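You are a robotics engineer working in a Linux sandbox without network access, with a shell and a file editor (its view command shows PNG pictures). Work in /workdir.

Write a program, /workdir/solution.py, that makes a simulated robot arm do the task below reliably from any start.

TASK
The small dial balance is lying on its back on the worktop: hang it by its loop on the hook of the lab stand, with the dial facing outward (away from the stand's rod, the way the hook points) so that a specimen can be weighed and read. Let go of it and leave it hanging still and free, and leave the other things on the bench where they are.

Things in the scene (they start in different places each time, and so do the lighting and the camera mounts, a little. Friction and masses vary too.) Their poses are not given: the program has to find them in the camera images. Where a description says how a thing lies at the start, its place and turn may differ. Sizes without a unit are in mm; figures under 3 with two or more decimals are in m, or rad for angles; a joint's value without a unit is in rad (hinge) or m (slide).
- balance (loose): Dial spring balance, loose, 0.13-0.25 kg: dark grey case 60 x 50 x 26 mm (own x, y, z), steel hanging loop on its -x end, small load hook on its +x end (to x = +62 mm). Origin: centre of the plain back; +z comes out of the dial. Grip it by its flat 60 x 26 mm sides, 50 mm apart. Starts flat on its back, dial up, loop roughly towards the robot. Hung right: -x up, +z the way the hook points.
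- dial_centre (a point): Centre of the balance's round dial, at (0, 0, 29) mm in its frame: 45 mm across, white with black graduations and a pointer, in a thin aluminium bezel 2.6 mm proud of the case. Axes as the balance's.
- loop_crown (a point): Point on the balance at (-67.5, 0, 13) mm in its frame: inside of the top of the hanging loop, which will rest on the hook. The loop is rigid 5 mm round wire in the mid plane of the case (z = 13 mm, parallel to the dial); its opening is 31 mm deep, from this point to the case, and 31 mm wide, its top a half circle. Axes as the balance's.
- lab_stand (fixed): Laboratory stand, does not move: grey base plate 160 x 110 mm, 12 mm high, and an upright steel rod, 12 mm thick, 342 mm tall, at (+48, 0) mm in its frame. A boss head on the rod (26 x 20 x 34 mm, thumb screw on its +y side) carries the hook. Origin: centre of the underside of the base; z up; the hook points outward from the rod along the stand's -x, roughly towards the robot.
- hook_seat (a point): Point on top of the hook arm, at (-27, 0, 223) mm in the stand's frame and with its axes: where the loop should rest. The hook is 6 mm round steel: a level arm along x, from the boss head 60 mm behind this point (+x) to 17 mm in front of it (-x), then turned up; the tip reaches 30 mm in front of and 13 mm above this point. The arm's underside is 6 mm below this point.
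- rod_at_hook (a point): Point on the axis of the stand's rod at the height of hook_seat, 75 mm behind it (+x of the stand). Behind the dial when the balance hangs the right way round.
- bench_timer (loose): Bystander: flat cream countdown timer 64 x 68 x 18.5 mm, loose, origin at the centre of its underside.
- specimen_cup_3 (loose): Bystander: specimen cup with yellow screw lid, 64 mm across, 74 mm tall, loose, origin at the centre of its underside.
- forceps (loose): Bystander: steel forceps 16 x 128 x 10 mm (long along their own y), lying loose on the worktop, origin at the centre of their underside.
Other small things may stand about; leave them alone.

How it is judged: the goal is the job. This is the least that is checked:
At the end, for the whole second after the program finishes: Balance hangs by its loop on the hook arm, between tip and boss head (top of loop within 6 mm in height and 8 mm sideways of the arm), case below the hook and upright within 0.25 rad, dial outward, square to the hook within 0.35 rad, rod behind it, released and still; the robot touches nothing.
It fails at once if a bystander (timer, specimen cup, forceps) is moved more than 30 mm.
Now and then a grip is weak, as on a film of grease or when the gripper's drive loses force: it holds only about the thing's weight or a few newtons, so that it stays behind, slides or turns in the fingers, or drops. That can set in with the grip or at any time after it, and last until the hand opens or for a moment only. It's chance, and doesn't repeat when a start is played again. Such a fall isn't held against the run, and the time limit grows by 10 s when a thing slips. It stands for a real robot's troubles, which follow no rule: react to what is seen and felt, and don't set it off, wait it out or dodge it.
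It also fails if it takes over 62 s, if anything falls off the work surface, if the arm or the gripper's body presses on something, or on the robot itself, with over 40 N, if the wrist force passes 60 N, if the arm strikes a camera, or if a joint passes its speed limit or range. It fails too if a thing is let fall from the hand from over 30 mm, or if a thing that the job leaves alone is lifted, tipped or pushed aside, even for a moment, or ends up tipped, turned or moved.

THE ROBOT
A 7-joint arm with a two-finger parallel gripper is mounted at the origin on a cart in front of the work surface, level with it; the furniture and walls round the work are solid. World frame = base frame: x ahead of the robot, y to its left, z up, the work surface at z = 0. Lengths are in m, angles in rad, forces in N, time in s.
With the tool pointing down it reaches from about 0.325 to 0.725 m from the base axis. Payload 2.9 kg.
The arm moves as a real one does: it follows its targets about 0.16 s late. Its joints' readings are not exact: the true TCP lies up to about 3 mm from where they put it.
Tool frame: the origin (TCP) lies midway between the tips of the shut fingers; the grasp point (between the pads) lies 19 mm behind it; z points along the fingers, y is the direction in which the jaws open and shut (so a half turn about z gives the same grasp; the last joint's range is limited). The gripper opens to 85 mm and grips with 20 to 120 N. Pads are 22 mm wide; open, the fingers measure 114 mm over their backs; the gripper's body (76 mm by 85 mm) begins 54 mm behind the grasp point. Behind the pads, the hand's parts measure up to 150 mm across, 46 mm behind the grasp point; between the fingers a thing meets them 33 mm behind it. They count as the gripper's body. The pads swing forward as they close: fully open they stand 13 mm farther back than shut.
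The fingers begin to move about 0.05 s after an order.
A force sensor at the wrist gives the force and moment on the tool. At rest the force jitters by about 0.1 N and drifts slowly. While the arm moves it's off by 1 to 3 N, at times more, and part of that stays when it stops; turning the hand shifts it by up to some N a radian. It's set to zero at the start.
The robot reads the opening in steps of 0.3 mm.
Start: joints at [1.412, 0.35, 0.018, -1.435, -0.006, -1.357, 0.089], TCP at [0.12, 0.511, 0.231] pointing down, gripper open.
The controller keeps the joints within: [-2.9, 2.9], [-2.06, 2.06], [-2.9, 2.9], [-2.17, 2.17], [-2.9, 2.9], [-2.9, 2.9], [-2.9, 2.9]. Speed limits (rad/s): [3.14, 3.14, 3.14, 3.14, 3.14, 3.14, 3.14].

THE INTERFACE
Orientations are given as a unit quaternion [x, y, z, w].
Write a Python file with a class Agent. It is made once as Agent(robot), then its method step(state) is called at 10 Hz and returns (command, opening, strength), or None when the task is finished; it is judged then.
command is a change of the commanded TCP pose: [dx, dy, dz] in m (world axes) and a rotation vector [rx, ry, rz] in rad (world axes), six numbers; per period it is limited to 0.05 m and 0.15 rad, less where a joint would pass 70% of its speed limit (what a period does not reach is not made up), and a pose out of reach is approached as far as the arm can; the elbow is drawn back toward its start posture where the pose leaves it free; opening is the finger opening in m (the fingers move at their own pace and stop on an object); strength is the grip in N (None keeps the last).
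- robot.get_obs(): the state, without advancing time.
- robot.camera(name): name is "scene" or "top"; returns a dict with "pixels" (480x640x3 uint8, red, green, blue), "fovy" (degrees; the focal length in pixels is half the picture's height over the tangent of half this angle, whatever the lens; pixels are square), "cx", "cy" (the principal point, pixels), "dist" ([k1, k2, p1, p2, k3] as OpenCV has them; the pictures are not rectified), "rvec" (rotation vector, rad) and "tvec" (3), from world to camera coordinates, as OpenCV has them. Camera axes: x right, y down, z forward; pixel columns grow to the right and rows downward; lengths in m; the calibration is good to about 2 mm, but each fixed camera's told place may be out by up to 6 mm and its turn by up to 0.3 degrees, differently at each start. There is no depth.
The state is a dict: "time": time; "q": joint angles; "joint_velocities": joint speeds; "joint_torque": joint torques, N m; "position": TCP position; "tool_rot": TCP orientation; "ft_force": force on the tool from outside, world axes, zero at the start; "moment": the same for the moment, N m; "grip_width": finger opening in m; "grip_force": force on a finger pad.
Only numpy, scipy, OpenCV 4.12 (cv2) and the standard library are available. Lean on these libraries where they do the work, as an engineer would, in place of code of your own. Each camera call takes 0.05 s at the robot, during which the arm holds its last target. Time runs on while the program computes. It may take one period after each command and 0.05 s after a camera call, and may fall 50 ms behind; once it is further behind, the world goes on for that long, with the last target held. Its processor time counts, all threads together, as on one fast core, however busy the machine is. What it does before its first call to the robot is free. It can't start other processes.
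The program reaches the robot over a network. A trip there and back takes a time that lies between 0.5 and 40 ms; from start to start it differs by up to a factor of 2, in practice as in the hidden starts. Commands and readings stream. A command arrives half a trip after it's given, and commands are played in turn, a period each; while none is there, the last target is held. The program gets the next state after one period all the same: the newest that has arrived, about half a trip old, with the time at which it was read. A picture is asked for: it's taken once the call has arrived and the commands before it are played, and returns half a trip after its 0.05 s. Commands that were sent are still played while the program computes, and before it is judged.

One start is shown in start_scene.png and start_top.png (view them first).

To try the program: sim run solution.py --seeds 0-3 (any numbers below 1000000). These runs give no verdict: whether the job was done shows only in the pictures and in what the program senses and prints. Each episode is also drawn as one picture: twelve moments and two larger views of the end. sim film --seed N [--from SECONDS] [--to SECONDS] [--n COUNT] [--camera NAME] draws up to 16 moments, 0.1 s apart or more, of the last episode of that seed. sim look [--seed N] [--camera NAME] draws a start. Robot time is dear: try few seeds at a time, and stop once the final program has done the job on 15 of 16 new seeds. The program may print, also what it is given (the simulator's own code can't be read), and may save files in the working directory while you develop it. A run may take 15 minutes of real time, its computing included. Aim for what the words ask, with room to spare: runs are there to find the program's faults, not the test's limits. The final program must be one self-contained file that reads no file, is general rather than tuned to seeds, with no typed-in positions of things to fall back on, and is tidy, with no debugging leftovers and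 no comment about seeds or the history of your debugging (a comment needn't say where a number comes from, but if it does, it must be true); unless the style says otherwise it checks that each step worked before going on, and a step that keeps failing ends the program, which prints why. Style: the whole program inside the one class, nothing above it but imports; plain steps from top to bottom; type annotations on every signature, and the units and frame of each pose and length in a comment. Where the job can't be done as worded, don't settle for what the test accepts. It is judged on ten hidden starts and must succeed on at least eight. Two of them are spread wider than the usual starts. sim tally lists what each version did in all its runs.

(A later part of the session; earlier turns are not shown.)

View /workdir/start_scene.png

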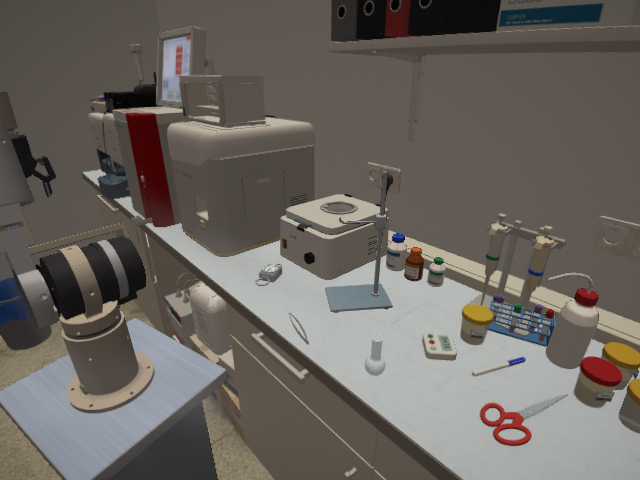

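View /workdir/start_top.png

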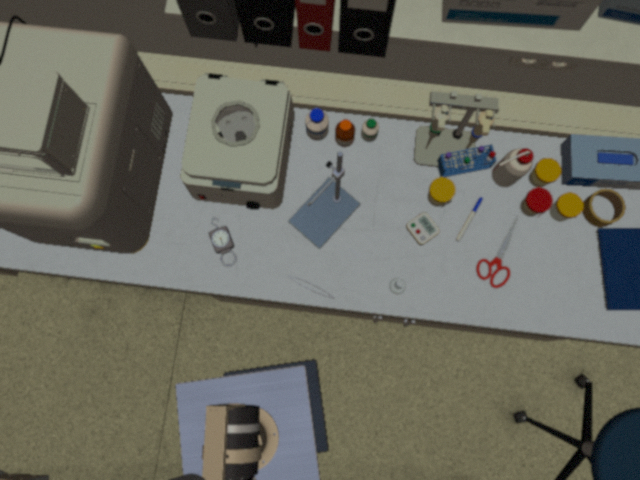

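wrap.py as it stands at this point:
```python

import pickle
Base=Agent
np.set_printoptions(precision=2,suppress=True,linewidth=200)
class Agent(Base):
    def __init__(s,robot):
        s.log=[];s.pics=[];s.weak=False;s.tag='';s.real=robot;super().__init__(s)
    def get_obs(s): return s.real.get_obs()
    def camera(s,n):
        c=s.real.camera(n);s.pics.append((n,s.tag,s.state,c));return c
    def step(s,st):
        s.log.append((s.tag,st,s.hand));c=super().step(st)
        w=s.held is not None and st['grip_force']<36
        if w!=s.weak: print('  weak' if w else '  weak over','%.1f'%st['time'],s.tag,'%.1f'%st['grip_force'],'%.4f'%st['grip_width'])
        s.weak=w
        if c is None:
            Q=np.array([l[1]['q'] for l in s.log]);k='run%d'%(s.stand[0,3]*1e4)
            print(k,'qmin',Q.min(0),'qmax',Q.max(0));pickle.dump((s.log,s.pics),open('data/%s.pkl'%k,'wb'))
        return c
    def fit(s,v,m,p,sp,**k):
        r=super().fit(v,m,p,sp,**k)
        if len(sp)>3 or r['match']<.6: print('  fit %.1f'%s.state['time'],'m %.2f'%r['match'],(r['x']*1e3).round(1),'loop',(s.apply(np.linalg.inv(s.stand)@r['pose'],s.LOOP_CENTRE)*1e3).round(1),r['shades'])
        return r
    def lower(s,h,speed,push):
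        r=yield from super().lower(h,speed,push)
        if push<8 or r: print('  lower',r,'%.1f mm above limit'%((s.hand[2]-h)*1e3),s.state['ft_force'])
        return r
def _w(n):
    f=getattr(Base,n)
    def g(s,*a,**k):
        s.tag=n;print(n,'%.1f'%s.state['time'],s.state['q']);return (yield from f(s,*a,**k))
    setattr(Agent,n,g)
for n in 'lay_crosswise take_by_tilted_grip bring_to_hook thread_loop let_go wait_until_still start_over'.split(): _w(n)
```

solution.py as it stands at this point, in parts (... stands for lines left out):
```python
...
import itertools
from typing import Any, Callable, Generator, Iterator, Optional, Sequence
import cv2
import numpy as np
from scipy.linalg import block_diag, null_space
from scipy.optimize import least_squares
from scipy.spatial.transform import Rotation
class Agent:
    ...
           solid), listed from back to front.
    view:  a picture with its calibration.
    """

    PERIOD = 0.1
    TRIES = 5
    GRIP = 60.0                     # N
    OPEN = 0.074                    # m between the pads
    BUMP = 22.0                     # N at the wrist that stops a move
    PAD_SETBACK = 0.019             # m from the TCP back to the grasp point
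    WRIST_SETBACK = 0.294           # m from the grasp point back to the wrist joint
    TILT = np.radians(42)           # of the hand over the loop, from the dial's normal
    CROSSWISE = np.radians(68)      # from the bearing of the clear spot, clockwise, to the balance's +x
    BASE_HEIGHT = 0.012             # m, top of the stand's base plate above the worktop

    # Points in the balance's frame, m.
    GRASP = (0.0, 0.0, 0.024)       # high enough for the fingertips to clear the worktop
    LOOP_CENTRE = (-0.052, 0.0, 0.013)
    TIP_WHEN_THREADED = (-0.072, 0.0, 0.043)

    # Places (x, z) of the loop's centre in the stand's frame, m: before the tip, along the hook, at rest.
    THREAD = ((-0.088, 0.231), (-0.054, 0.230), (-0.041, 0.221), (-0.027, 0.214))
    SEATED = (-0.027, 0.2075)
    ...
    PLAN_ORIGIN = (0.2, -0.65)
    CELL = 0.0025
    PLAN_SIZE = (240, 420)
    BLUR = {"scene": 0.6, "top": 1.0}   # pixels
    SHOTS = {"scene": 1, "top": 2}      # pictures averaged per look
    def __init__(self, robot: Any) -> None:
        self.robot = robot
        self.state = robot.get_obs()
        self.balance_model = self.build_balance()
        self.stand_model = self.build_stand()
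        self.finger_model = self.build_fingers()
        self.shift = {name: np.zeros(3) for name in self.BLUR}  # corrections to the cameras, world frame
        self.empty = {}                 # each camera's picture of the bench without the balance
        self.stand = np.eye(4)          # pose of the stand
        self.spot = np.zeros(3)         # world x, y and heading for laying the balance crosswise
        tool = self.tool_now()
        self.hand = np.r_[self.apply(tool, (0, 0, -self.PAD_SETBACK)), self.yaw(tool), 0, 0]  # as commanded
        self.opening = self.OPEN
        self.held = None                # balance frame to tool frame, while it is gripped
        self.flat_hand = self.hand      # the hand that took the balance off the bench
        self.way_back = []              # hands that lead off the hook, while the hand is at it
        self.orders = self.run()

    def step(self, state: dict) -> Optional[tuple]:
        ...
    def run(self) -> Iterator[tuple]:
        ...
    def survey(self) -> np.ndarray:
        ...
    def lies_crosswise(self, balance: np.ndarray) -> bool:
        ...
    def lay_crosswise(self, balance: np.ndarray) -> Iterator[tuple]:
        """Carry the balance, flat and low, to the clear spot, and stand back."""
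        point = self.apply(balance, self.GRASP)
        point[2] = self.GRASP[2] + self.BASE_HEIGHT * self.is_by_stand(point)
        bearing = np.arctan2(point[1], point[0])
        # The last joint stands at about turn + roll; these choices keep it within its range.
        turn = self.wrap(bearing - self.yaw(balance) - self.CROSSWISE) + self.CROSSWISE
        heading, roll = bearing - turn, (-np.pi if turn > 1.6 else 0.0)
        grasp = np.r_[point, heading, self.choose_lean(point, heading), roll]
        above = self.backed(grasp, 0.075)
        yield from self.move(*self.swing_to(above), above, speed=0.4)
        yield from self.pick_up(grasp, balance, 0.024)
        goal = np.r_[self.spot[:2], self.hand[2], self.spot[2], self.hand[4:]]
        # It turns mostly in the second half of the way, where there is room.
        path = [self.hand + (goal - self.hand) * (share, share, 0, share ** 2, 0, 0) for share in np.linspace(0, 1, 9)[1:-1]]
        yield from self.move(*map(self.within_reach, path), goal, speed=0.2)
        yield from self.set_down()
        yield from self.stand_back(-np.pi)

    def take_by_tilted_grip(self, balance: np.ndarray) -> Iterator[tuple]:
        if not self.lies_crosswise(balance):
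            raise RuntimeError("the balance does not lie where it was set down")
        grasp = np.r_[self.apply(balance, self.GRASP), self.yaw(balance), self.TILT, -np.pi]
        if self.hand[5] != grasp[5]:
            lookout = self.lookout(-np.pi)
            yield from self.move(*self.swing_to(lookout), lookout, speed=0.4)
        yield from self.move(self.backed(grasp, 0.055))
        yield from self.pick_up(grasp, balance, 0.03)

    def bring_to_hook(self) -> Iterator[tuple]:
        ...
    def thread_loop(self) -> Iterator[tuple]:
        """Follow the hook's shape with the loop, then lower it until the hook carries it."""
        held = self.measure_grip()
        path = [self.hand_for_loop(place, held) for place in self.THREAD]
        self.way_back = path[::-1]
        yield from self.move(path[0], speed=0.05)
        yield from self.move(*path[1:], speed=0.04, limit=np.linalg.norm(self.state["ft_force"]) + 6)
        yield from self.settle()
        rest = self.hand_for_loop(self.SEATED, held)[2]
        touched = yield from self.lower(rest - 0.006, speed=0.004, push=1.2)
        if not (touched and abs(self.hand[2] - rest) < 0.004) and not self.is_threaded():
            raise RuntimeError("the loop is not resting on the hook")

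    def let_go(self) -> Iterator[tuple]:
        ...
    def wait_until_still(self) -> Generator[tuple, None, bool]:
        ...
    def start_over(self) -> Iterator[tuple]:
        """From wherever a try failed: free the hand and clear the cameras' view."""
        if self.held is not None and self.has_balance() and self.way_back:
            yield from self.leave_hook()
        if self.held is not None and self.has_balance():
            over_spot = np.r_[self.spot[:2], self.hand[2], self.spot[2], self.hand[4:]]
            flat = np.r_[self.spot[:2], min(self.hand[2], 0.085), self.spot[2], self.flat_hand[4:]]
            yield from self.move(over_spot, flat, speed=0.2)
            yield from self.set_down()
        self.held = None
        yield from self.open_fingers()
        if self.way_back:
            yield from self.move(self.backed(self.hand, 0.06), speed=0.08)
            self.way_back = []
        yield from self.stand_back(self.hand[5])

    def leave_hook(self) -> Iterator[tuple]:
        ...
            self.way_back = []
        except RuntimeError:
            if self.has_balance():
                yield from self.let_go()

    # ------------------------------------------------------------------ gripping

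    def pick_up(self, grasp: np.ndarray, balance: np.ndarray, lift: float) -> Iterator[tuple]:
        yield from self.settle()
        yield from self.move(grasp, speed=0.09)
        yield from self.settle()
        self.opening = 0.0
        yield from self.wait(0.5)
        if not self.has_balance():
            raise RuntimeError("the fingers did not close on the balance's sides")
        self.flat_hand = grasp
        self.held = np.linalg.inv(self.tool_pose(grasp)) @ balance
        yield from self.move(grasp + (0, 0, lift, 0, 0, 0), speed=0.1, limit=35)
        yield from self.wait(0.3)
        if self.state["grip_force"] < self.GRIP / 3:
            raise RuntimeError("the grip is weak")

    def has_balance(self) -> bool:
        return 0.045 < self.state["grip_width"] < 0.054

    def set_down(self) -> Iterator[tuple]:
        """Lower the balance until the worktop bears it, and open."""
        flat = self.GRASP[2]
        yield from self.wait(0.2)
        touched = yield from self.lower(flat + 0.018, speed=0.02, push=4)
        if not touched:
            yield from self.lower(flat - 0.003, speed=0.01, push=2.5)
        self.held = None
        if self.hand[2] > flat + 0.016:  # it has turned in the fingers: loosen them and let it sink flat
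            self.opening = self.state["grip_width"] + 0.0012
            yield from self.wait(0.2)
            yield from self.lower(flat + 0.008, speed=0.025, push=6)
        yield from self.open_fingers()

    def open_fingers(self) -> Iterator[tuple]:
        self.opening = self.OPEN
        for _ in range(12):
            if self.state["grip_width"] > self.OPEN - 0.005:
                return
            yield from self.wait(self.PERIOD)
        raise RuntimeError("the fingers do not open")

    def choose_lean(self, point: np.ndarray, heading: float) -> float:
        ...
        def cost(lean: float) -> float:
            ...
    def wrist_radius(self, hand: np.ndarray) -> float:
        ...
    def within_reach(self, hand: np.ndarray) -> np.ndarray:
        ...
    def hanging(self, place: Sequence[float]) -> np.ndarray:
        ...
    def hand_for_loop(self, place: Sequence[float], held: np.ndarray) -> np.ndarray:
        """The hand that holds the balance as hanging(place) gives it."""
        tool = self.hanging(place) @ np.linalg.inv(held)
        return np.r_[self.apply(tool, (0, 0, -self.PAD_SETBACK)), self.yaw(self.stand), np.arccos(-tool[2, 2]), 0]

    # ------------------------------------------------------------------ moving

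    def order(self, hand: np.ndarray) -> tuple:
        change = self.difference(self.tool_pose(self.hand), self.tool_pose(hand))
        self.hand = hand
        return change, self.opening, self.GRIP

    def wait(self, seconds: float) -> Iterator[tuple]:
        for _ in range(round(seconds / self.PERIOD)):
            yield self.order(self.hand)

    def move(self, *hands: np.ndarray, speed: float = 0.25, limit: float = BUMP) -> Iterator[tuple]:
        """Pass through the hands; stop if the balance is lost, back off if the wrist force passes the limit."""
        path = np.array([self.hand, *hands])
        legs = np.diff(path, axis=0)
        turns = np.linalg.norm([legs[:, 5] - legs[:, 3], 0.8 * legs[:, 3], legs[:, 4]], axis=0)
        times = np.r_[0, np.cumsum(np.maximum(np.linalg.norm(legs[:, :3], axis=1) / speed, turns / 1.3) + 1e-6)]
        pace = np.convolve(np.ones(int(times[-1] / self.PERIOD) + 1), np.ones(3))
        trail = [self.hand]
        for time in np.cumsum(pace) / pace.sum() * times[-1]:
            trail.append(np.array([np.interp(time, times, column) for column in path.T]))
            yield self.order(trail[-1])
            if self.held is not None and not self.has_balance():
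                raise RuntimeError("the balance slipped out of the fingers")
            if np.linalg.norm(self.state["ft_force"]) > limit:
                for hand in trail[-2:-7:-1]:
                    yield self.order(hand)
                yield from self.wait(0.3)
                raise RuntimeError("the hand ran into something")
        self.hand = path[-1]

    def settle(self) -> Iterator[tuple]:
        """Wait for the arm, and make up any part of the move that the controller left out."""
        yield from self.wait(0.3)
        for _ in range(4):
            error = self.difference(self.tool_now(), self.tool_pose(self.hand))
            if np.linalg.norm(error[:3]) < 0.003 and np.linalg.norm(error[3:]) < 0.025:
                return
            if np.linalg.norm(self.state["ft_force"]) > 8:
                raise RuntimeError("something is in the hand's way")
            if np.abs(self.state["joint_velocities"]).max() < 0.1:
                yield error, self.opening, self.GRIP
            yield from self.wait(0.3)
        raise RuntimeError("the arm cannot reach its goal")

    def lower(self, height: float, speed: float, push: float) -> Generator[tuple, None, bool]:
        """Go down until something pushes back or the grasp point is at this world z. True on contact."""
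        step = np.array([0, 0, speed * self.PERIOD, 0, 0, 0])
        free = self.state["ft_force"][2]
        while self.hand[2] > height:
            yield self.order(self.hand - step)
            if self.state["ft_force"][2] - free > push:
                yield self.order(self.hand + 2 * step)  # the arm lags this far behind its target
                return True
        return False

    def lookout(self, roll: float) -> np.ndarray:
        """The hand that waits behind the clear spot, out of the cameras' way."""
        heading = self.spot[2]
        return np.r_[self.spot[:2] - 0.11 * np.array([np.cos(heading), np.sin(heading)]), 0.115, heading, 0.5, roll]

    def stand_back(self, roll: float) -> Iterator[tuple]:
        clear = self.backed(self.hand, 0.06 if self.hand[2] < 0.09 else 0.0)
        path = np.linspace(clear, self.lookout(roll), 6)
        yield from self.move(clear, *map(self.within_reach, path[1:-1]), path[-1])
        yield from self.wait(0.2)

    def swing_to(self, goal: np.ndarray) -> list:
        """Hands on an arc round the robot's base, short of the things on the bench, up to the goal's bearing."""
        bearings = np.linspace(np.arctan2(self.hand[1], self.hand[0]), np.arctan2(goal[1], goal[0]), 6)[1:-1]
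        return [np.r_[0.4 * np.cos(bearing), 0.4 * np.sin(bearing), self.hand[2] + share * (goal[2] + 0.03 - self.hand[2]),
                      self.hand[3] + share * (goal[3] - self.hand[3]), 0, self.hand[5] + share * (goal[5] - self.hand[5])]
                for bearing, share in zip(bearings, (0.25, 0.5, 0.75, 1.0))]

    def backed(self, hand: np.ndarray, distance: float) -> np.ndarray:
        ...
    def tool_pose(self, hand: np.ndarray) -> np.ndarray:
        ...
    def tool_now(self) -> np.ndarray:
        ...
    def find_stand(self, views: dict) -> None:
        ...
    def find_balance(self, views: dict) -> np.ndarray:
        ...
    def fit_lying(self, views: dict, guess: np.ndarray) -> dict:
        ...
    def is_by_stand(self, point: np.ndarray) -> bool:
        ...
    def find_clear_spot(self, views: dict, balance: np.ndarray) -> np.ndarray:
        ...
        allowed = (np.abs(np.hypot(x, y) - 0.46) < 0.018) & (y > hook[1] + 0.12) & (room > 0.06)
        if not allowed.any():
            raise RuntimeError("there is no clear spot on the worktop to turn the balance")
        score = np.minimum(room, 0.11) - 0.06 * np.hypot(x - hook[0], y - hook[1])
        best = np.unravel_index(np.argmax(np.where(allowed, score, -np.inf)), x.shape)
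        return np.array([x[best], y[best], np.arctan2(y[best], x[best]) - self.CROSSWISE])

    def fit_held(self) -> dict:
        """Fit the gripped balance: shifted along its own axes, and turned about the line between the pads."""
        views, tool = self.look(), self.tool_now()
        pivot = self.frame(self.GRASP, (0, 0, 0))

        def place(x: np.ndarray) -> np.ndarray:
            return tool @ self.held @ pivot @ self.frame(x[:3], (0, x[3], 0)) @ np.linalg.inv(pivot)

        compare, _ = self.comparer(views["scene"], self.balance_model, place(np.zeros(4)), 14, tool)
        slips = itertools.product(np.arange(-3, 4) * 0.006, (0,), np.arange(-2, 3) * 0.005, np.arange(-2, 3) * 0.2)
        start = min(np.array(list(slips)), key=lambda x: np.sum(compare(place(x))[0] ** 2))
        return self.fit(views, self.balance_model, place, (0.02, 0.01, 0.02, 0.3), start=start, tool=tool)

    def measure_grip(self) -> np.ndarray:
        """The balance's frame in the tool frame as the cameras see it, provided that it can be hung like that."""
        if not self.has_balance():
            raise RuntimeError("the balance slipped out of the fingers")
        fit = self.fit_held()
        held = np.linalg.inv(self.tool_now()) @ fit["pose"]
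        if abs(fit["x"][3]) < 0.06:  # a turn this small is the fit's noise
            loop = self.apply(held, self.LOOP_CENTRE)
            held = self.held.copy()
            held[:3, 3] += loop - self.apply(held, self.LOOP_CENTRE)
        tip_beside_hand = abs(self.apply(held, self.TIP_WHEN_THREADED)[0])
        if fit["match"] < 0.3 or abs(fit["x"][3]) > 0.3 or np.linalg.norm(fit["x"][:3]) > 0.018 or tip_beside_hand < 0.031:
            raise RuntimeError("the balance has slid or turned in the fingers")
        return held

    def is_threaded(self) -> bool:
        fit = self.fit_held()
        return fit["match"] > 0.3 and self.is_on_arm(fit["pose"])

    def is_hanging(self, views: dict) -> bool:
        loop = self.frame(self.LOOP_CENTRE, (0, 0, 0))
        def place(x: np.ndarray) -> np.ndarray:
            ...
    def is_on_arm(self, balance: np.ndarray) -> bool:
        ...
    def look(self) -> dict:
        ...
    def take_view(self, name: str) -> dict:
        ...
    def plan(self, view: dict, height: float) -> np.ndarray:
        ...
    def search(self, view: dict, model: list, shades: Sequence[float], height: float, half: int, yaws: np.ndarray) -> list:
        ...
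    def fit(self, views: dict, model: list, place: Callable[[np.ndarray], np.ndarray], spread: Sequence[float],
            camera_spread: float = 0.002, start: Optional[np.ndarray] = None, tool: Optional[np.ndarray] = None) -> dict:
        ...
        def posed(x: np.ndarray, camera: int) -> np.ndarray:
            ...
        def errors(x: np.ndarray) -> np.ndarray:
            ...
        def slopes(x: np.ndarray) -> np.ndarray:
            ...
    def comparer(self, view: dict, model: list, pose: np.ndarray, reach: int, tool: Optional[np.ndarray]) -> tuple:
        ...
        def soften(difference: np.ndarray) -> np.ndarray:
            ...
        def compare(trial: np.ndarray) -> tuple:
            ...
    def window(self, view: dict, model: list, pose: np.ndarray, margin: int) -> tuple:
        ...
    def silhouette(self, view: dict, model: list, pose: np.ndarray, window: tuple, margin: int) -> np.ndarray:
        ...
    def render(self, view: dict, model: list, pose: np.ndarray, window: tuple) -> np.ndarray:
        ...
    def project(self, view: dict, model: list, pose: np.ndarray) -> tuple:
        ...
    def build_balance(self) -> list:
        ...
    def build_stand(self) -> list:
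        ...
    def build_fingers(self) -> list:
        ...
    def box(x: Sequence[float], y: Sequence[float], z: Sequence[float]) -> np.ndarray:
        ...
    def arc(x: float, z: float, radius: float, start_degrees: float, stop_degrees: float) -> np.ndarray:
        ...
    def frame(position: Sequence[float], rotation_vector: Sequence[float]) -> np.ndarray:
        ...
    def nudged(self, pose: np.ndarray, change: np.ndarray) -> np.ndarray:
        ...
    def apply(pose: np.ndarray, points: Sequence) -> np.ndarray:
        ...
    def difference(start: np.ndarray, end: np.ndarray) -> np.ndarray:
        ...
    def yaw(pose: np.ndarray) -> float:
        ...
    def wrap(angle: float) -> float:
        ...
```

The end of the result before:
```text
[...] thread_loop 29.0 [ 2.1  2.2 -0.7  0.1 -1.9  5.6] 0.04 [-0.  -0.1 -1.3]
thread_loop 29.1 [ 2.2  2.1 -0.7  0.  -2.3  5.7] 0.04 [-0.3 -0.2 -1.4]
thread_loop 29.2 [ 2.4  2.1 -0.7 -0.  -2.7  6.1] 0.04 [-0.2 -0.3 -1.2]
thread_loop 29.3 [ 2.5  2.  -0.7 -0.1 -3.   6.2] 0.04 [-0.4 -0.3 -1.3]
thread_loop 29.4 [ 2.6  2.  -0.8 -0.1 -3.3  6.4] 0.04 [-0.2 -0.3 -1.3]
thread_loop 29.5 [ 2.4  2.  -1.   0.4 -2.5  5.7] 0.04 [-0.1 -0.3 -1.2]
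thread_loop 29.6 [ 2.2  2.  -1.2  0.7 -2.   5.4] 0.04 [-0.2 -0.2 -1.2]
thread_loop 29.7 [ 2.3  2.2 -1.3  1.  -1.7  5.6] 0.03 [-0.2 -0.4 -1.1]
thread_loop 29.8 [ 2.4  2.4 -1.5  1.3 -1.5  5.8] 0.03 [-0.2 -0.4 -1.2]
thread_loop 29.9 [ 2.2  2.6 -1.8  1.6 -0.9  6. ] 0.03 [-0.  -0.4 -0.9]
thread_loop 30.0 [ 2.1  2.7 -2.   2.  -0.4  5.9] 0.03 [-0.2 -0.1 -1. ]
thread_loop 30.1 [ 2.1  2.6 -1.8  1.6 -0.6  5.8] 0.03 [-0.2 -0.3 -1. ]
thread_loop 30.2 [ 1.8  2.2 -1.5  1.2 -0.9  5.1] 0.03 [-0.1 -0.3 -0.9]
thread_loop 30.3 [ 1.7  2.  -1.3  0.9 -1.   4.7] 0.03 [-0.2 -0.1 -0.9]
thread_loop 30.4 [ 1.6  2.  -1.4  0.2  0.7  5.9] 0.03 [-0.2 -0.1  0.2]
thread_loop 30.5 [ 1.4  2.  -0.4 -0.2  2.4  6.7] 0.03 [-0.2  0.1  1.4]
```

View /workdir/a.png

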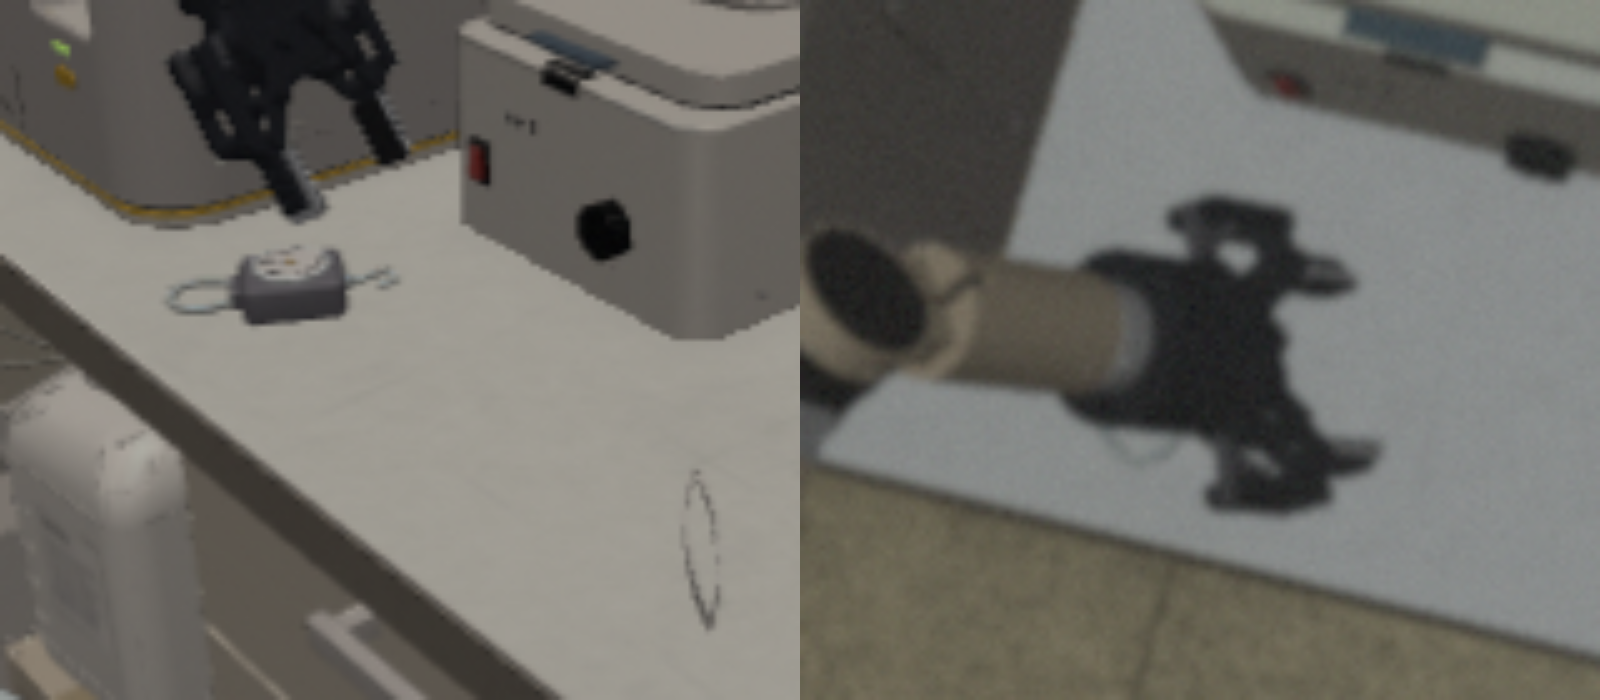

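```bash
cd /workdir; python3 - <<'E'
s=open('solution.py').read()
def rep(a,b):
    global s
    assert s.count(a)==1,a
    s=s.replace(a,b)
def between(a,b,new):
    global s
    i=s.index(a);j=s.index(b,i);s=s[:i]+new+s[j:]
rep("    OPEN = 0.074                    # m between the pads\n","    OPEN = 0.074                    # m between the pads\n    SHUT = 0.043                    # m, just under the case's width, so that a slipping case is not pinched\n")
rep("GRASP = (0.0, 0.0, 0.024)       #","GRASP = (0.003, 0.0, 0.024)     #")
rep("        self.opening = self.OPEN\n        self.held","        self.trim = np.zeros(3)         # world shift added to the commanded hand, against the joints' friction\n        self.opening = self.OPEN\n        self.held")
between("    def pick_up","    def set_down",'''    def pick_up(self, grasp: np.ndarray, balance: np.ndarray) -> Iterator[tuple]:
        """Grip the balance and lift it just clear of the bench; let go at once if the grip gives way."""
        yield from self.settle()
        yield from self.move(grasp, speed=0.09)
        yield from self.settle()
        self.opening = self.SHUT
        yield from self.wait(0.5)
        if not self.has_balance():
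            raise RuntimeError("the fingers did not close on the balance's sides")
        self.flat_hand = grasp
        for order in itertools.chain(self.move(grasp + (0, 0, 0.022, 0, 0, 0), speed=0.08, limit=35), self.wait(0.3)):
            yield order
            if not self.has_balance() or self.state["grip_force"] < self.GRIP / 3:
                raise RuntimeError("the grip gave way")
        self.held = np.linalg.inv(self.tool_pose(grasp)) @ balance

    def has_balance(self) -> bool:
        return 0.046 < self.state["grip_width"] < 0.054

''')
rep("self.pick_up(grasp, balance, 0.024)","self.pick_up(grasp, balance)");rep("self.pick_up(grasp, balance, 0.03)","self.pick_up(grasp, balance)")
between("    def order(","    def wait(self",'''    def order(self, hand: np.ndarray, trim: Optional[np.ndarray] = None) -> tuple:
        change = self.difference(self.tool_pose(self.hand), self.tool_pose(hand))
        if trim is not None:
            change[:3] += trim - self.trim
            self.trim = trim
        self.hand = hand
        return change, self.opening, self.GRIP

''')
rep("yield self.order(trail[-1])","yield self.order(trail[-1], 0.8 * self.trim)")
between("    def settle","    def lookout",'''    def settle(self) -> Iterator[tuple]:
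        """Wait for the arm, and make up any part of the move that the controller left out."""
        yield from self.wait(0.3)
        for tries in range(5):
            error = self.difference(self.tool_now(), self.tool_pose(self.hand))
            if np.linalg.norm(error[:3]) < 0.006 and np.linalg.norm(error[3:]) < 0.04:
                return
            if np.linalg.norm(self.state["ft_force"]) > 8:
                raise RuntimeError("something is in the hand's way")
            if tries > 0:
                yield 0.7 * error, self.opening, self.GRIP
            yield from self.wait(0.3)
        raise RuntimeError("the arm cannot reach its goal")

    def lower(self, height: float, speed: float, push: float) -> Generator[tuple, None, bool]:
        """Go straight down until something pushes back or the grasp point is at this world z. True on contact."""
        step = np.array([0, 0, speed * self.PERIOD, 0, 0, 0])
        free = self.state["ft_force"][2]
        while self.hand[2] > height:
            aside = (self.tool_pose(self.hand)[:3, 3] - self.state["position"]) * (1, 1, 0)
            yield self.order(self.hand - step, np.clip(self.trim + 0.15 * aside, -0.005, 0.005))
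            if self.state["ft_force"][2] - free > push:
                yield self.order(self.hand + 2 * step)  # the arm lags this far behind its target
                return True
        return False

''')
between("    def stand_back","    def swing_to",'''    def stand_back(self, goal: np.ndarray) -> Iterator[tuple]:
        """Withdraw the open hand from whatever is between its fingers, and go to the goal."""
        clear = self.backed(self.hand, 0.06 if self.hand[2] < 0.09 else 0.0)
        yield from self.move(clear, *map(self.within_reach, np.linspace(clear, goal, 6)[1:-1]), goal, speed=0.35)
        yield from self.wait(0.2)

''')
rep("self.stand_back(-np.pi)","self.stand_back(self.lookout())")
rep("self.lookout(-np.pi)","self.lookout()")
rep("def lookout(self, roll: float)","def lookout(self)")
rep("0.115, heading, 0.5, roll]","0.115, heading, 0.5, -np.pi]")
rep("out of the cameras' way.","out of the cameras' way and ready for the tilted grip.")
rep("        yield from self.stand_back(self.hand[5])\n","        yield from self.stand_back(np.r_[self.PARK, self.spot[2], 0, self.hand[5]])\n")
rep("    BASE_HEIGHT =","    PARK = (0.33, 0.22, 0.15)       # m, world frame: a grasp point from which the hand hides none of the bench\n    BASE_HEIGHT =")
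between("        if self.hand[5] != grasp[5]:","        yield from self.pick_up",'''        above = self.backed(grasp, 0.055)
        by_way_of = [] if np.allclose(self.hand, self.lookout()) else [*self.swing_to(self.lookout()), self.lookout()]
        yield from self.move(*by_way_of, above, speed=0.3)
''')
rep("tip_beside_hand < 0.031","tip_beside_hand < 0.028")
open('solution.py','w').write(s)
E
python3 - <<'E'
s=open('/workdir/wrap.py').read()
s=s.replace("w=s.held is not None and st['grip_force']<36","w=s.opening<.046 and st['grip_width']<.052 and st['grip_force']<36")
s=s.replace("if len(sp)>3 or r['match']<.6:","if r['match']>.15 and (len(sp)>3 or r['match']<.6):")
s=s.replace("s.state['ft_force'])\n","s.state['ft_force'],'err',(s.tool_pose(s.hand)[:3,3]-s.state['position'])*1e3,'trim',s.trim*1e3)\n").replace("if push<8 or r:","if r or push<3:")
s=s.replace("    def fit(","""    def settle(s):
        t=s.state['time'];yield from super().settle()
        if s.state['time']-t>.5: print('  slow settle %.1f %.1f'%(t,s.state['time']),s.state['q'])
    def fit(""")
open('/workdir/wrap.py','w').write(s)
E
cat solution.py wrap.py > d.py; for s in 14 20 13; do sim run d.py --seeds $s | grep -v '^1 run\|printed:'; done
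```

```text
seed 14: ran (34.33 s, 3.23 s of it while the program computed)
  peaks (forces smoothed over 0.04 s; joint_speed as a share of its limit): {'wrist_N': 20.89, 'joint_speed': 0.67}
    lay_crosswise 0.0 [ 1.41  0.35  0.02 -1.43 -0.01 -1.36  0.09]
      slow settle 4.0 5.0 [ 0.05  0.35 -0.07 -1.99  0.9  -0.53 -1.47]
      lower True 6.0 mm above limit [-2.74  0.69 10.36] err [-0.24  0.05  1.94] trim [ 2.18 -3.54  0.  ]
    take_by_tilted_grip 15.6 [ 0.75  0.39 -0.2  -1.99 -0.49 -0.98 -0.99]
    bring_to_hook 20.0 [ 0.77  0.65 -0.4  -2.12 -0.83 -0.69 -0.78]
      slow settle 24.2 25.6 [ 0.3   0.4  -0.72 -2.07  0.15  0.04  0.2 ]
    thread_loop 25.6 [ 0.3   0.4  -0.72 -2.07  0.15  0.04  0.2 ]
      fit 25.6 m 0.58 [ 9.5 -3.3  8.1  3.9] loop [-98.2   3.  220.1] [0.92 0.73 0.91 0.37 0.4 ]
      lower True 9.7 mm above limit [-1.32  1.1   0.82] err [-0.02 -0.04  1.85] trim [ 1.67 -1.78  0.  ]
    let_go 29.9 [ 0.01  0.47 -0.48 -1.91  0.2   0.01  0.08]
      fit 31.9 m 0.64 [ -0.6   1.1   1.5 115.3  40.6 -28.2] loop [-28.5  -1.1 208.1] [0.92 0.56 0.83 0.88 0.86]
    wait_until_still 31.9 [ 0.26  0.38 -0.7  -1.97  0.21 -0.07  0.1 ]
    The balance hangs still on the hook.
    run5745 qmin [-0.03  0.13 -1.29 -2.16 -0.86 -1.36 -1.58] qmax [ 1.41  1.21  0.07 -1.43  1.04  0.04  1.6 ]
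seed 14 drawn, picture: /workdir/pics/film_41_14.png
seed 20: ran (34.88 s, 3.02 s of it while the program computed)
  peaks (forces smoothed over 0.04 s; joint_speed as a share of its limit): {'wrist_N': 14.79, 'joint_speed': 0.69}
    lay_crosswise 0.0 [ 1.41  0.35  0.02 -1.43 -0.01 -1.36  0.09]
      slow settle 4.2 5.2 [-0.37  0.42 -0.14 -1.89  0.84 -0.88 -1.89]
      slow settle 6.3 7.3 [-0.44  0.54  0.04 -1.91  0.9  -0.7  -1.95]
      lower True 3.0 mm above limit [-5.02  5.67 13.57] err [ 0.01  0.16 -0.7 ] trim [ 1.09 -0.8   0.  ]
    take_by_tilted_grip 16.9 [ 0.56  0.37 -0.16 -2.01 -0.53 -0.97 -0.96]
    bring_to_hook 21.3 [ 0.57  0.64 -0.39 -2.11 -0.86 -0.69 -0.74]
      slow settle 25.1 26.1 [ 0.74  0.67 -1.03 -2.06 -0.2  -0.05  1.  ]
    thread_loop 26.1 [ 0.74  0.67 -1.03 -2.06 -0.2  -0.05  1.  ]
      fit 26.1 m 0.51 [ -3.2   6.4   0.6 -11.5] loop [-89.   -3.3 233.2] [ 0.92  0.66  0.65  0.67 -1.71]
      lower True 9.3 mm above limit [-0.21  0.41  0.49] err [-0.59 -2.21  1.23] trim [ 0.36 -1.34  0.  ]
    let_go 30.3 [ 0.5   0.72 -0.88 -1.91  0.06 -0.04  0.7 ]
      fit 32.3 m 0.51 [-1.4 -2.1 -0.5 88.7 21.4 35. ] loop [-26.5   2.1 208.9] [0.91 0.66 0.64 0.88 0.76]
    wait_until_still 32.3 [ 0.71  0.66 -1.04 -1.96  0.1  -0.13  0.69]
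    The balance hangs still on the hook.
    run5768 qmin [-0.46  0.13 -1.17 -2.14 -0.89 -1.36 -1.95] qmax [ 1.41  1.15  0.06 -1.43  0.98 -0.04  1.68]
seed 20 drawn, picture: /workdir/pics/film_42_20.png
seed 13: ran (32.81 s, 3.12 s of it while the program computed)
  peaks (forces smoothed over 0.04 s; joint_speed as a share of its limit): {'wrist_N': 10.4, 'joint_speed': 0.41}
    lay_crosswise 0.0 [ 1.41  0.35  0.02 -1.43 -0.01 -1.36  0.09]
      slow settle 4.9 5.5 [ 1.3   0.65 -0.76 -2.04 -0.32 -0.53  1.71]
      lower True 2.0 mm above limit [0.14 0.21 8.9 ] err [ 0.04  0.02 -0.87] trim [-0.49  0.74  0.  ]
    take_by_tilted_grip 15.4 [ 0.42  0.36 -0.02 -2.01 -0.58 -1.   -0.93]
    bring_to_hook 19.7 [ 0.5   0.63 -0.3  -2.07 -0.89 -0.74 -0.74]
    thread_loop 23.7 [ 0.68  0.67 -1.02 -2.06 -0.6  -0.09  1.46]
      fit 23.7 m 0.69 [  2.1  -8.5  -0.7 -12.3] loop [-87.    6.2 231.4] [0.82 0.63 0.78 0.86 0.05]
      lower True 7.3 mm above limit [-0.46  0.69  0.43] err [ 0.06  0.89 -0.24] trim [-0.58 -0.07  0.  ]
    let_go 28.5 [ 0.46  0.76 -0.91 -1.9  -0.05 -0.07  0.88]
      fit 30.5 m 0.66 [ -1.1   2.1   0.2  41.5  33.2 -64.2] loop [-27.2  -2.1 208.6] [0.91 0.5  0.82 1.04 0.87]
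    wait_until_still 30.5 [ 0.66  0.69 -1.05 -1.95  0.01 -0.17  0.84]
    The balance hangs still on the hook.
    run5655 qmin [ 0.42  0.13 -1.09 -2.14 -0.94 -1.36 -0.95] qmax [ 1.42  0.83  0.02 -1.43  0.15 -0.07  1.86]
seed 13 drawn, picture: /workdir/pics/film_43_13.png
```

```bash
cd /workdir; python3 - <<'E'
s=open('solution.py').read()
def rep(a,b):
    global s
    assert s.count(a)==1,a
    s=s.replace(a,b)
def between(a,b,new):
    global s
    i=s.index(a);j=s.index(b,i);s=s[:i]+new+s[j:]
rep("OPEN = 0.074","OPEN = 0.082")
between("    def fit_held","        compare, _ = self.comparer(views[\"scene\"]",'''    def slipped(self, slip: Sequence[float]) -> np.ndarray:
        """self.held after a shift (x, y, z) in the balance's frame and a turn about the line between the pads."""
        pivot = self.frame(self.GRASP, (0, 0, 0))
        return self.held @ pivot @ self.frame(slip[:3], (0, slip[3], 0)) @ np.linalg.inv(pivot)

    def fit_held(self) -> dict:
        """Fit the slip of the gripped balance. It also takes up any offset between the cameras and the arm."""
        views, tool = self.look(), self.tool_now()

        def place(slip: np.ndarray) -> np.ndarray:
            return tool @ self.slipped(slip)

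''')
between("        held = np.linalg.inv(self.tool_now()) @ fit","    def is_threaded",'''        slide, _, _, turn = fit["x"]
        tip_beside_hand = abs(self.apply(self.slipped((slide, 0, 0, turn)), self.TIP_WHEN_THREADED)[0])
        if fit["match"] < 0.3 or abs(turn) > 0.3 or np.abs(fit["x"][:3]).max() > 0.02 or tip_beside_hand < 0.028:
            raise RuntimeError("the balance has slid or turned in the fingers")
        seen = self.slipped(fit["x"])
        if abs(turn) > 0.06:
            return seen
        offset = self.apply(seen, self.LOOP_CENTRE) - self.apply(self.held, self.LOOP_CENTRE)
        return self.frame(offset, (0, 0, 0)) @ self.held  # a turn this small is the fit's noise

''')
rep('''        rest = self.hand_for_loop(self.SEATED, held)[2]
        touched = yield from self.lower(rest - 0.006, speed=0.004, push=1.2)
        if not (touched and abs(self.hand[2] - rest) < 0.004) and not self.is_threaded():
''','''        rest = self.hand_for_loop(self.SEATED, held)
        touched = yield from self.lower(rest[2] - 0.006, speed=0.004, push=1.2)
        as_expected = abs(self.state["position"][2] - self.tool_pose(rest)[2, 3]) < 0.004
        if not (touched and as_expected) and not self.is_threaded():
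''')
open('solution.py','w').write(s)
E
cat solution.py wrap.py > d.py; sim run d.py --seeds 100-107 | grep -v 'printed:\|^    [a-z_]* [0-9.]* \[\|drawn'
```

```text
seed 100: ran (33.6 s, 3.26 s of it while the program computed)
  peaks (forces smoothed over 0.04 s; joint_speed as a share of its limit): {'wrist_N': 9.58, 'joint_speed': 0.69}
      slow settle 4.0 5.0 [ 0.03  0.32 -0.16 -2.03  0.94 -0.63 -1.66]
      weak 6.7 lay_crosswise 2.0 0.0514
      weak over 6.8 lay_crosswise 64.6 0.0487
      lower True 4.0 mm above limit [-2.56  0.85  8.54] err [-0.1   0.05  0.2 ] trim [ 4.17 -3.88  0.  ]
      fit 15.9 m 0.59 [   1.3   -4.  -120.4] loop [-267.4   48.3   13. ] [0.91 0.37 0.24 0.64 0.97]
      weak 19.5 take_by_tilted_grip 2.1 0.0514
      weak over 19.6 take_by_tilted_grip 62.0 0.0487
      slow settle 24.6 25.2 [ 0.54  0.71 -0.98 -1.95 -0.21 -0.17  1.1 ]
      fit 25.2 m 0.62 [-3.3  5.1 -2.1 16.6] loop [-90.9  -7.9 234.1] [0.85 0.63 0.92 0.81 0.18]
      lower True 10.1 mm above limit [-1.83  2.24  1.7 ] err [-0.95 -3.3   0.25] trim [ 3.26 -3.29  0.  ]
      fit 31.3 m 0.72 [ -3.    1.1   0.2  41.   30.  -58.7] loop [-27.2  -1.1 210.5] [0.91 0.48 0.83 0.94 0.75]
    The balance hangs still on the hook.
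    run5573 qmin [-0.01  0.13 -1.19 -2.15 -0.92 -1.36 -1.8 ] qmax [ 1.41  1.17  0.02 -1.43  1.11 -0.14  1.64]
seed 101: ran (42.0 s, 4.15 s of it while the program computed)
  peaks (forces smoothed over 0.04 s; joint_speed as a share of its limit): {'wrist_N': 15.01, 'joint_speed': 0.56}
      weak 5.7 lay_crosswise 0.9 0.0502
      weak over 5.8 lay_crosswise 66.2 0.0487
    Try 1 failed at 6.0 s: the grip gave way.
      weak 14.1 lay_crosswise 0.9 0.0502
      weak over 14.2 lay_crosswise 65.8 0.0487
      lower True 4.0 mm above limit [-3.87  1.93 10.93] err [ 0.02  0.06 -0.41] trim [-0.42  0.75  0.  ]
      weak 26.4 take_by_tilted_grip 3.1 0.0502
      weak over 26.5 take_by_tilted_grip 63.8 0.0487
      slow settle 31.1 32.1 [ 0.8   0.66 -1.06 -2.1  -0.19 -0.04  1.01]
      fit 32.1 m 0.63 [  4.2  -1.1   6.4 -42. ] loop [-92.6   1.4 225.2] [0.86 0.52 0.77 0.47 2.1 ]
      lower True 5.7 mm above limit [-0.38  0.42  1.02] err [-0.57  0.31  1.14] trim [ 0.18 -2.9   0.  ]
      fit 39.3 m 0.58 [  0.8   2.8  -0.4  78.2  25.7 -86.2] loop [-26.6  -2.8 206.7] [0.94 0.44 0.86 0.97 0.83]
    The balance hangs still on the hook.
    run5692 qmin [ 0.34  0.14 -1.18 -2.15 -0.9  -1.36 -0.95] qmax [ 1.41  0.89  0.02 -1.43  0.54 -0.03  1.76]
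seed 102: ran (43.21 s, 4.19 s of it while the program computed)
  peaks (forces smoothed over 0.04 s; joint_speed as a share of its limit): {'wrist_N': 11.42, 'joint_speed': 0.73}
      slow settle 3.9 4.9 [ 0.07  0.3  -0.15 -2.07  0.95 -0.57 -1.58]
      weak 6.6 lay_crosswise 0.8 0.0514
      weak over 6.7 lay_crosswise 65.9 0.0487
    Try 1 failed at 6.9 s: the grip gave way.
      slow settle 13.8 14.8 [ 0.05  0.31 -0.11 -2.05  0.87 -0.59 -1.53]
      weak 16.5 lay_crosswise 0.6 0.0514
      weak over 16.6 lay_crosswise 64.9 0.0487
      lower True 4.0 mm above limit [-1.89  0.39  6.27] err [-0.07  0.02  2.2 ] trim [ 1.36 -0.2   0.  ]
      weak 28.8 take_by_tilted_grip 0.6 0.0514
      weak over 28.9 take_by_tilted_grip 64.5 0.0487
      fit 34.4 m 0.56 [ 3.8 -6.4  1.2 -6.8] loop [-93.3   6.7 223.9] [0.85 0.66 0.89 0.8  0.96]
      lower True 8.9 mm above limit [-0.49  0.37  0.09] err [-1.37 -2.38  2.48] trim [ 0.79 -2.04  0.  ]
      fit 40.9 m 0.64 [-0.5 -0.4  1.9 23.4 11.8  7.7] loop [-28.9   0.4 208. ] [0.89 0.52 0.79 0.84 0.92]
    The balance hangs still on the hook.
    run5504 qmin [ 0.    0.13 -1.22 -2.16 -0.88 -1.36 -1.77] qmax [ 1.5   1.14  0.02 -1.43  1.14 -0.03  1.69]
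seed 103: ran (4.79 s, 3.24 s of it while the program computed)
  peaks (forces smoothed over 0.04 s; joint_speed as a share of its limit): {'wrist_N': 0.01, 'joint_speed': 0.0}
      fit 0.0 m 0.36 [  -0.4    0.4 -123.4] loop [-166.7   98.5   13. ] [0.92 0.39 0.5  0.76 1.27]
      fit 0.0 m 0.44 [  0.1  -1.2 -89.4] loop [-148.9  201.2   13. ] [1.32 0.49 0.57 0.76 1.3 ]
      fit 0.0 m 0.57 [ 0.8  2.5 19.2] loop [  66.6 -202.3   13. ] [0.96 0.9  0.42 0.7  0.78]
      fit 0.0 m 0.59 [ -2.   -2.1 -11.1] loop [ 171.5 -209.9   13. ] [1.07 0.45 0.52 0.64 0.73]
      fit 0.0 m 0.36 [  -0.4    0.4 -123.4] loop [-166.7   98.5   13. ] [0.92 0.39 0.5  0.76 1.27]
      fit 0.0 m 0.44 [  0.1  -1.2 -89.4] loop [-148.9  201.2   13. ] [1.32 0.49 0.57 0.76 1.3 ]
    Stopped: the balance is not seen lying on its back.
    run5362 qmin [ 1.41  0.35  0.02 -1.43 -0.01 -1.36  0.09] qmax [ 1.41  0.35  0.02 -1.43 -0.01 -1.36  0.09]
seed 104: ran (32.24 s, 3.23 s of it while the program computed)
  peaks (forces smoothed over 0.04 s; joint_speed as a share of its limit): {'wrist_N': 12.78, 'joint_speed': 0.41}
      weak 6.2 lay_crosswise 0.3 0.0514
      weak over 6.3 lay_crosswise 66.1 0.0487
      lower True 8.0 mm above limit [-2.73  1.34  8.5 ] err [ 0.14 -0.22 -0.2 ] trim [-0.49  0.83  0.  ]
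      weak 17.7 take_by_tilted_grip 0.8 0.0514
      weak over 17.8 take_by_tilted_grip 61.3 0.0490
      fit 22.5 m 0.68 [  3.3   3.9   7.2 -74.7] loop [-93.1  -5.5 226.5] [0.82 0.6  0.82 0.59 2.03]
      lower True 4.9 mm above limit [-0.32  0.11  0.28] err [-0.6   0.19  0.46] trim [ 0.16 -1.53  0.  ]
      fit 30.0 m 0.66 [  0.3   2.8   0.9  27.3  29.  -95.3] loop [-27.9  -2.8 207.2] [0.83 0.44 0.84 1.09 0.81]
    The balance hangs still on the hook.
    run5087 qmin [ 0.32  0.13 -1.17 -2.15 -0.96 -1.36 -0.95] qmax [ 1.41  0.85  0.02 -1.43  0.39  0.02  1.76]
seed 105: ran (40.82 s, 4.24 s of it while the program computed)
  peaks (forces smoothed over 0.04 s; joint_speed as a share of its limit): {'wrist_N': 14.17, 'joint_speed': 0.67}
      slow settle 4.0 5.0 [-0.02  0.29 -0.26 -2.05  0.77 -0.57 -1.33]
      lower True 4.0 mm above limit [-3.75  2.99 12.33] err [-0.21 -0.16  0.02] trim [ 2.15 -3.42  0.  ]
      weak 19.3 take_by_tilted_grip 27.7 0.0496
    Try 1 failed at 19.4 s: the grip gave way.
      weak over 19.4 start_over 15.2 0.0496
      slow settle 30.7 31.7 [ 0.65  0.59 -1.03 -2.11 -0.02  0.    0.72]
      fit 31.7 m 0.59 [  9.9  -4.6   4.8 -18.4] loop [-94.    6.6 220.5] [0.96 0.67 0.99 0.11 2.38]
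      lower True 8.1 mm above limit [-0.84  0.73  0.62] err [-0.59  0.   -0.05] trim [ 0.16 -2.6   0.  ]
      fit 38.5 m 0.65 [-1.6 -0.7  1.1 80.2 47.1  0.6] loop [-28.1   0.7 209.1] [0.92 0.42 0.99 0.87 0.85]
    The balance hangs still on the hook.
    run5367 qmin [-0.1   0.13 -1.21 -2.16 -0.91 -1.36 -1.51] qmax [ 1.41  1.08  0.02 -1.43  0.96  0.    1.65]
seed 106: ran (32.13 s, 3.31 s of it while the program computed)
  peaks (forces smoothed over 0.04 s; joint_speed as a share of its limit): {'wrist_N': 13.03, 'joint_speed': 0.39}
      weak 6.5 lay_crosswise 5.2 0.0502
      weak over 6.6 lay_crosswise 65.6 0.0487
      lower True 8.0 mm above limit [-1.63  0.01  5.38] err [ 0.17 -0.27  0.17] trim [-0.48  0.8   0.  ]
      weak 17.6 take_by_tilted_grip 17.2 0.0502
      weak over 17.7 take_by_tilted_grip 61.6 0.0490
      fit 22.5 m 0.73 [ -0.7   2.3   2.1 -57.6] loop [-87.1  -3.3 233. ] [0.86 0.61 0.76 1.52 0.48]
      lower True 5.7 mm above limit [-0.2   0.04  0.47] err [-0.3   0.29 -0.4 ] trim [-0.44  0.66  0.  ]
      fit 29.6 m 0.70 [ -0.4   2.7  -1.4  -3.6  19.8 -82. ] loop [-25.6  -2.7 207.9] [0.91 0.55 0.86 0.89 1.12]
    The balance hangs still on the hook.
    run5274 qmin [ 0.39  0.13 -1.1  -2.12 -0.94 -1.36 -0.95] qmax [ 1.41  0.82  0.02 -1.43  0.24 -0.13  1.8 ]
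seed 107: ran (37.77 s, 3.23 s of it while the program computed)
  peaks (forces smoothed over 0.04 s; joint_speed as a share of its limit): {'wrist_N': 13.05, 'joint_speed': 0.69}
      slow settle 4.4 5.8 [-0.39  0.3  -0.25 -2.06  0.91 -0.53 -1.43]
      weak 7.5 lay_crosswise 1.8 0.0514
      weak over 7.6 lay_crosswise 66.0 0.0487
      lower True 7.0 mm above limit [-3.66  1.35 10.57] err [-0.13 -0.13  2.99] trim [-0.62  2.96  0.  ]
      slow settle 17.4 18.4 [ 0.67  0.58 -0.38 -2.12 -0.79 -0.76 -0.8 ]
      weak 19.9 take_by_tilted_grip 1.4 0.0514
      weak over 20.0 take_by_tilted_grip 62.7 0.0490
      slow settle 24.8 26.2 [ 0.37  0.43 -0.81 -2.1   0.06  0.05  0.36]
      fit 26.2 m 0.53 [ -1.1   6.5   3.2 -35.4] loop [-90.6  -6.  230.4] [0.95 0.76 0.97 0.63 0.9 ]
      lower True 2.5 mm above limit [ 1.   -0.62  2.21] err [-0.65  0.57  0.17] trim [ 0.55 -0.86  0.  ]
      fit 34.3 m 0.60 [  1.9  -0.3   1.8  53.1  29.4 -28.8] loop [-28.8   0.3 205.6] [0.91 0.51 0.88 0.83 0.81]
    The balance hangs still on the hook.
    run5513 qmin [-0.47  0.13 -1.24 -2.15 -0.88 -1.36 -1.63] qmax [ 1.41  1.18  0.02 -1.43  1.11  0.06  1.53]
8 run
```

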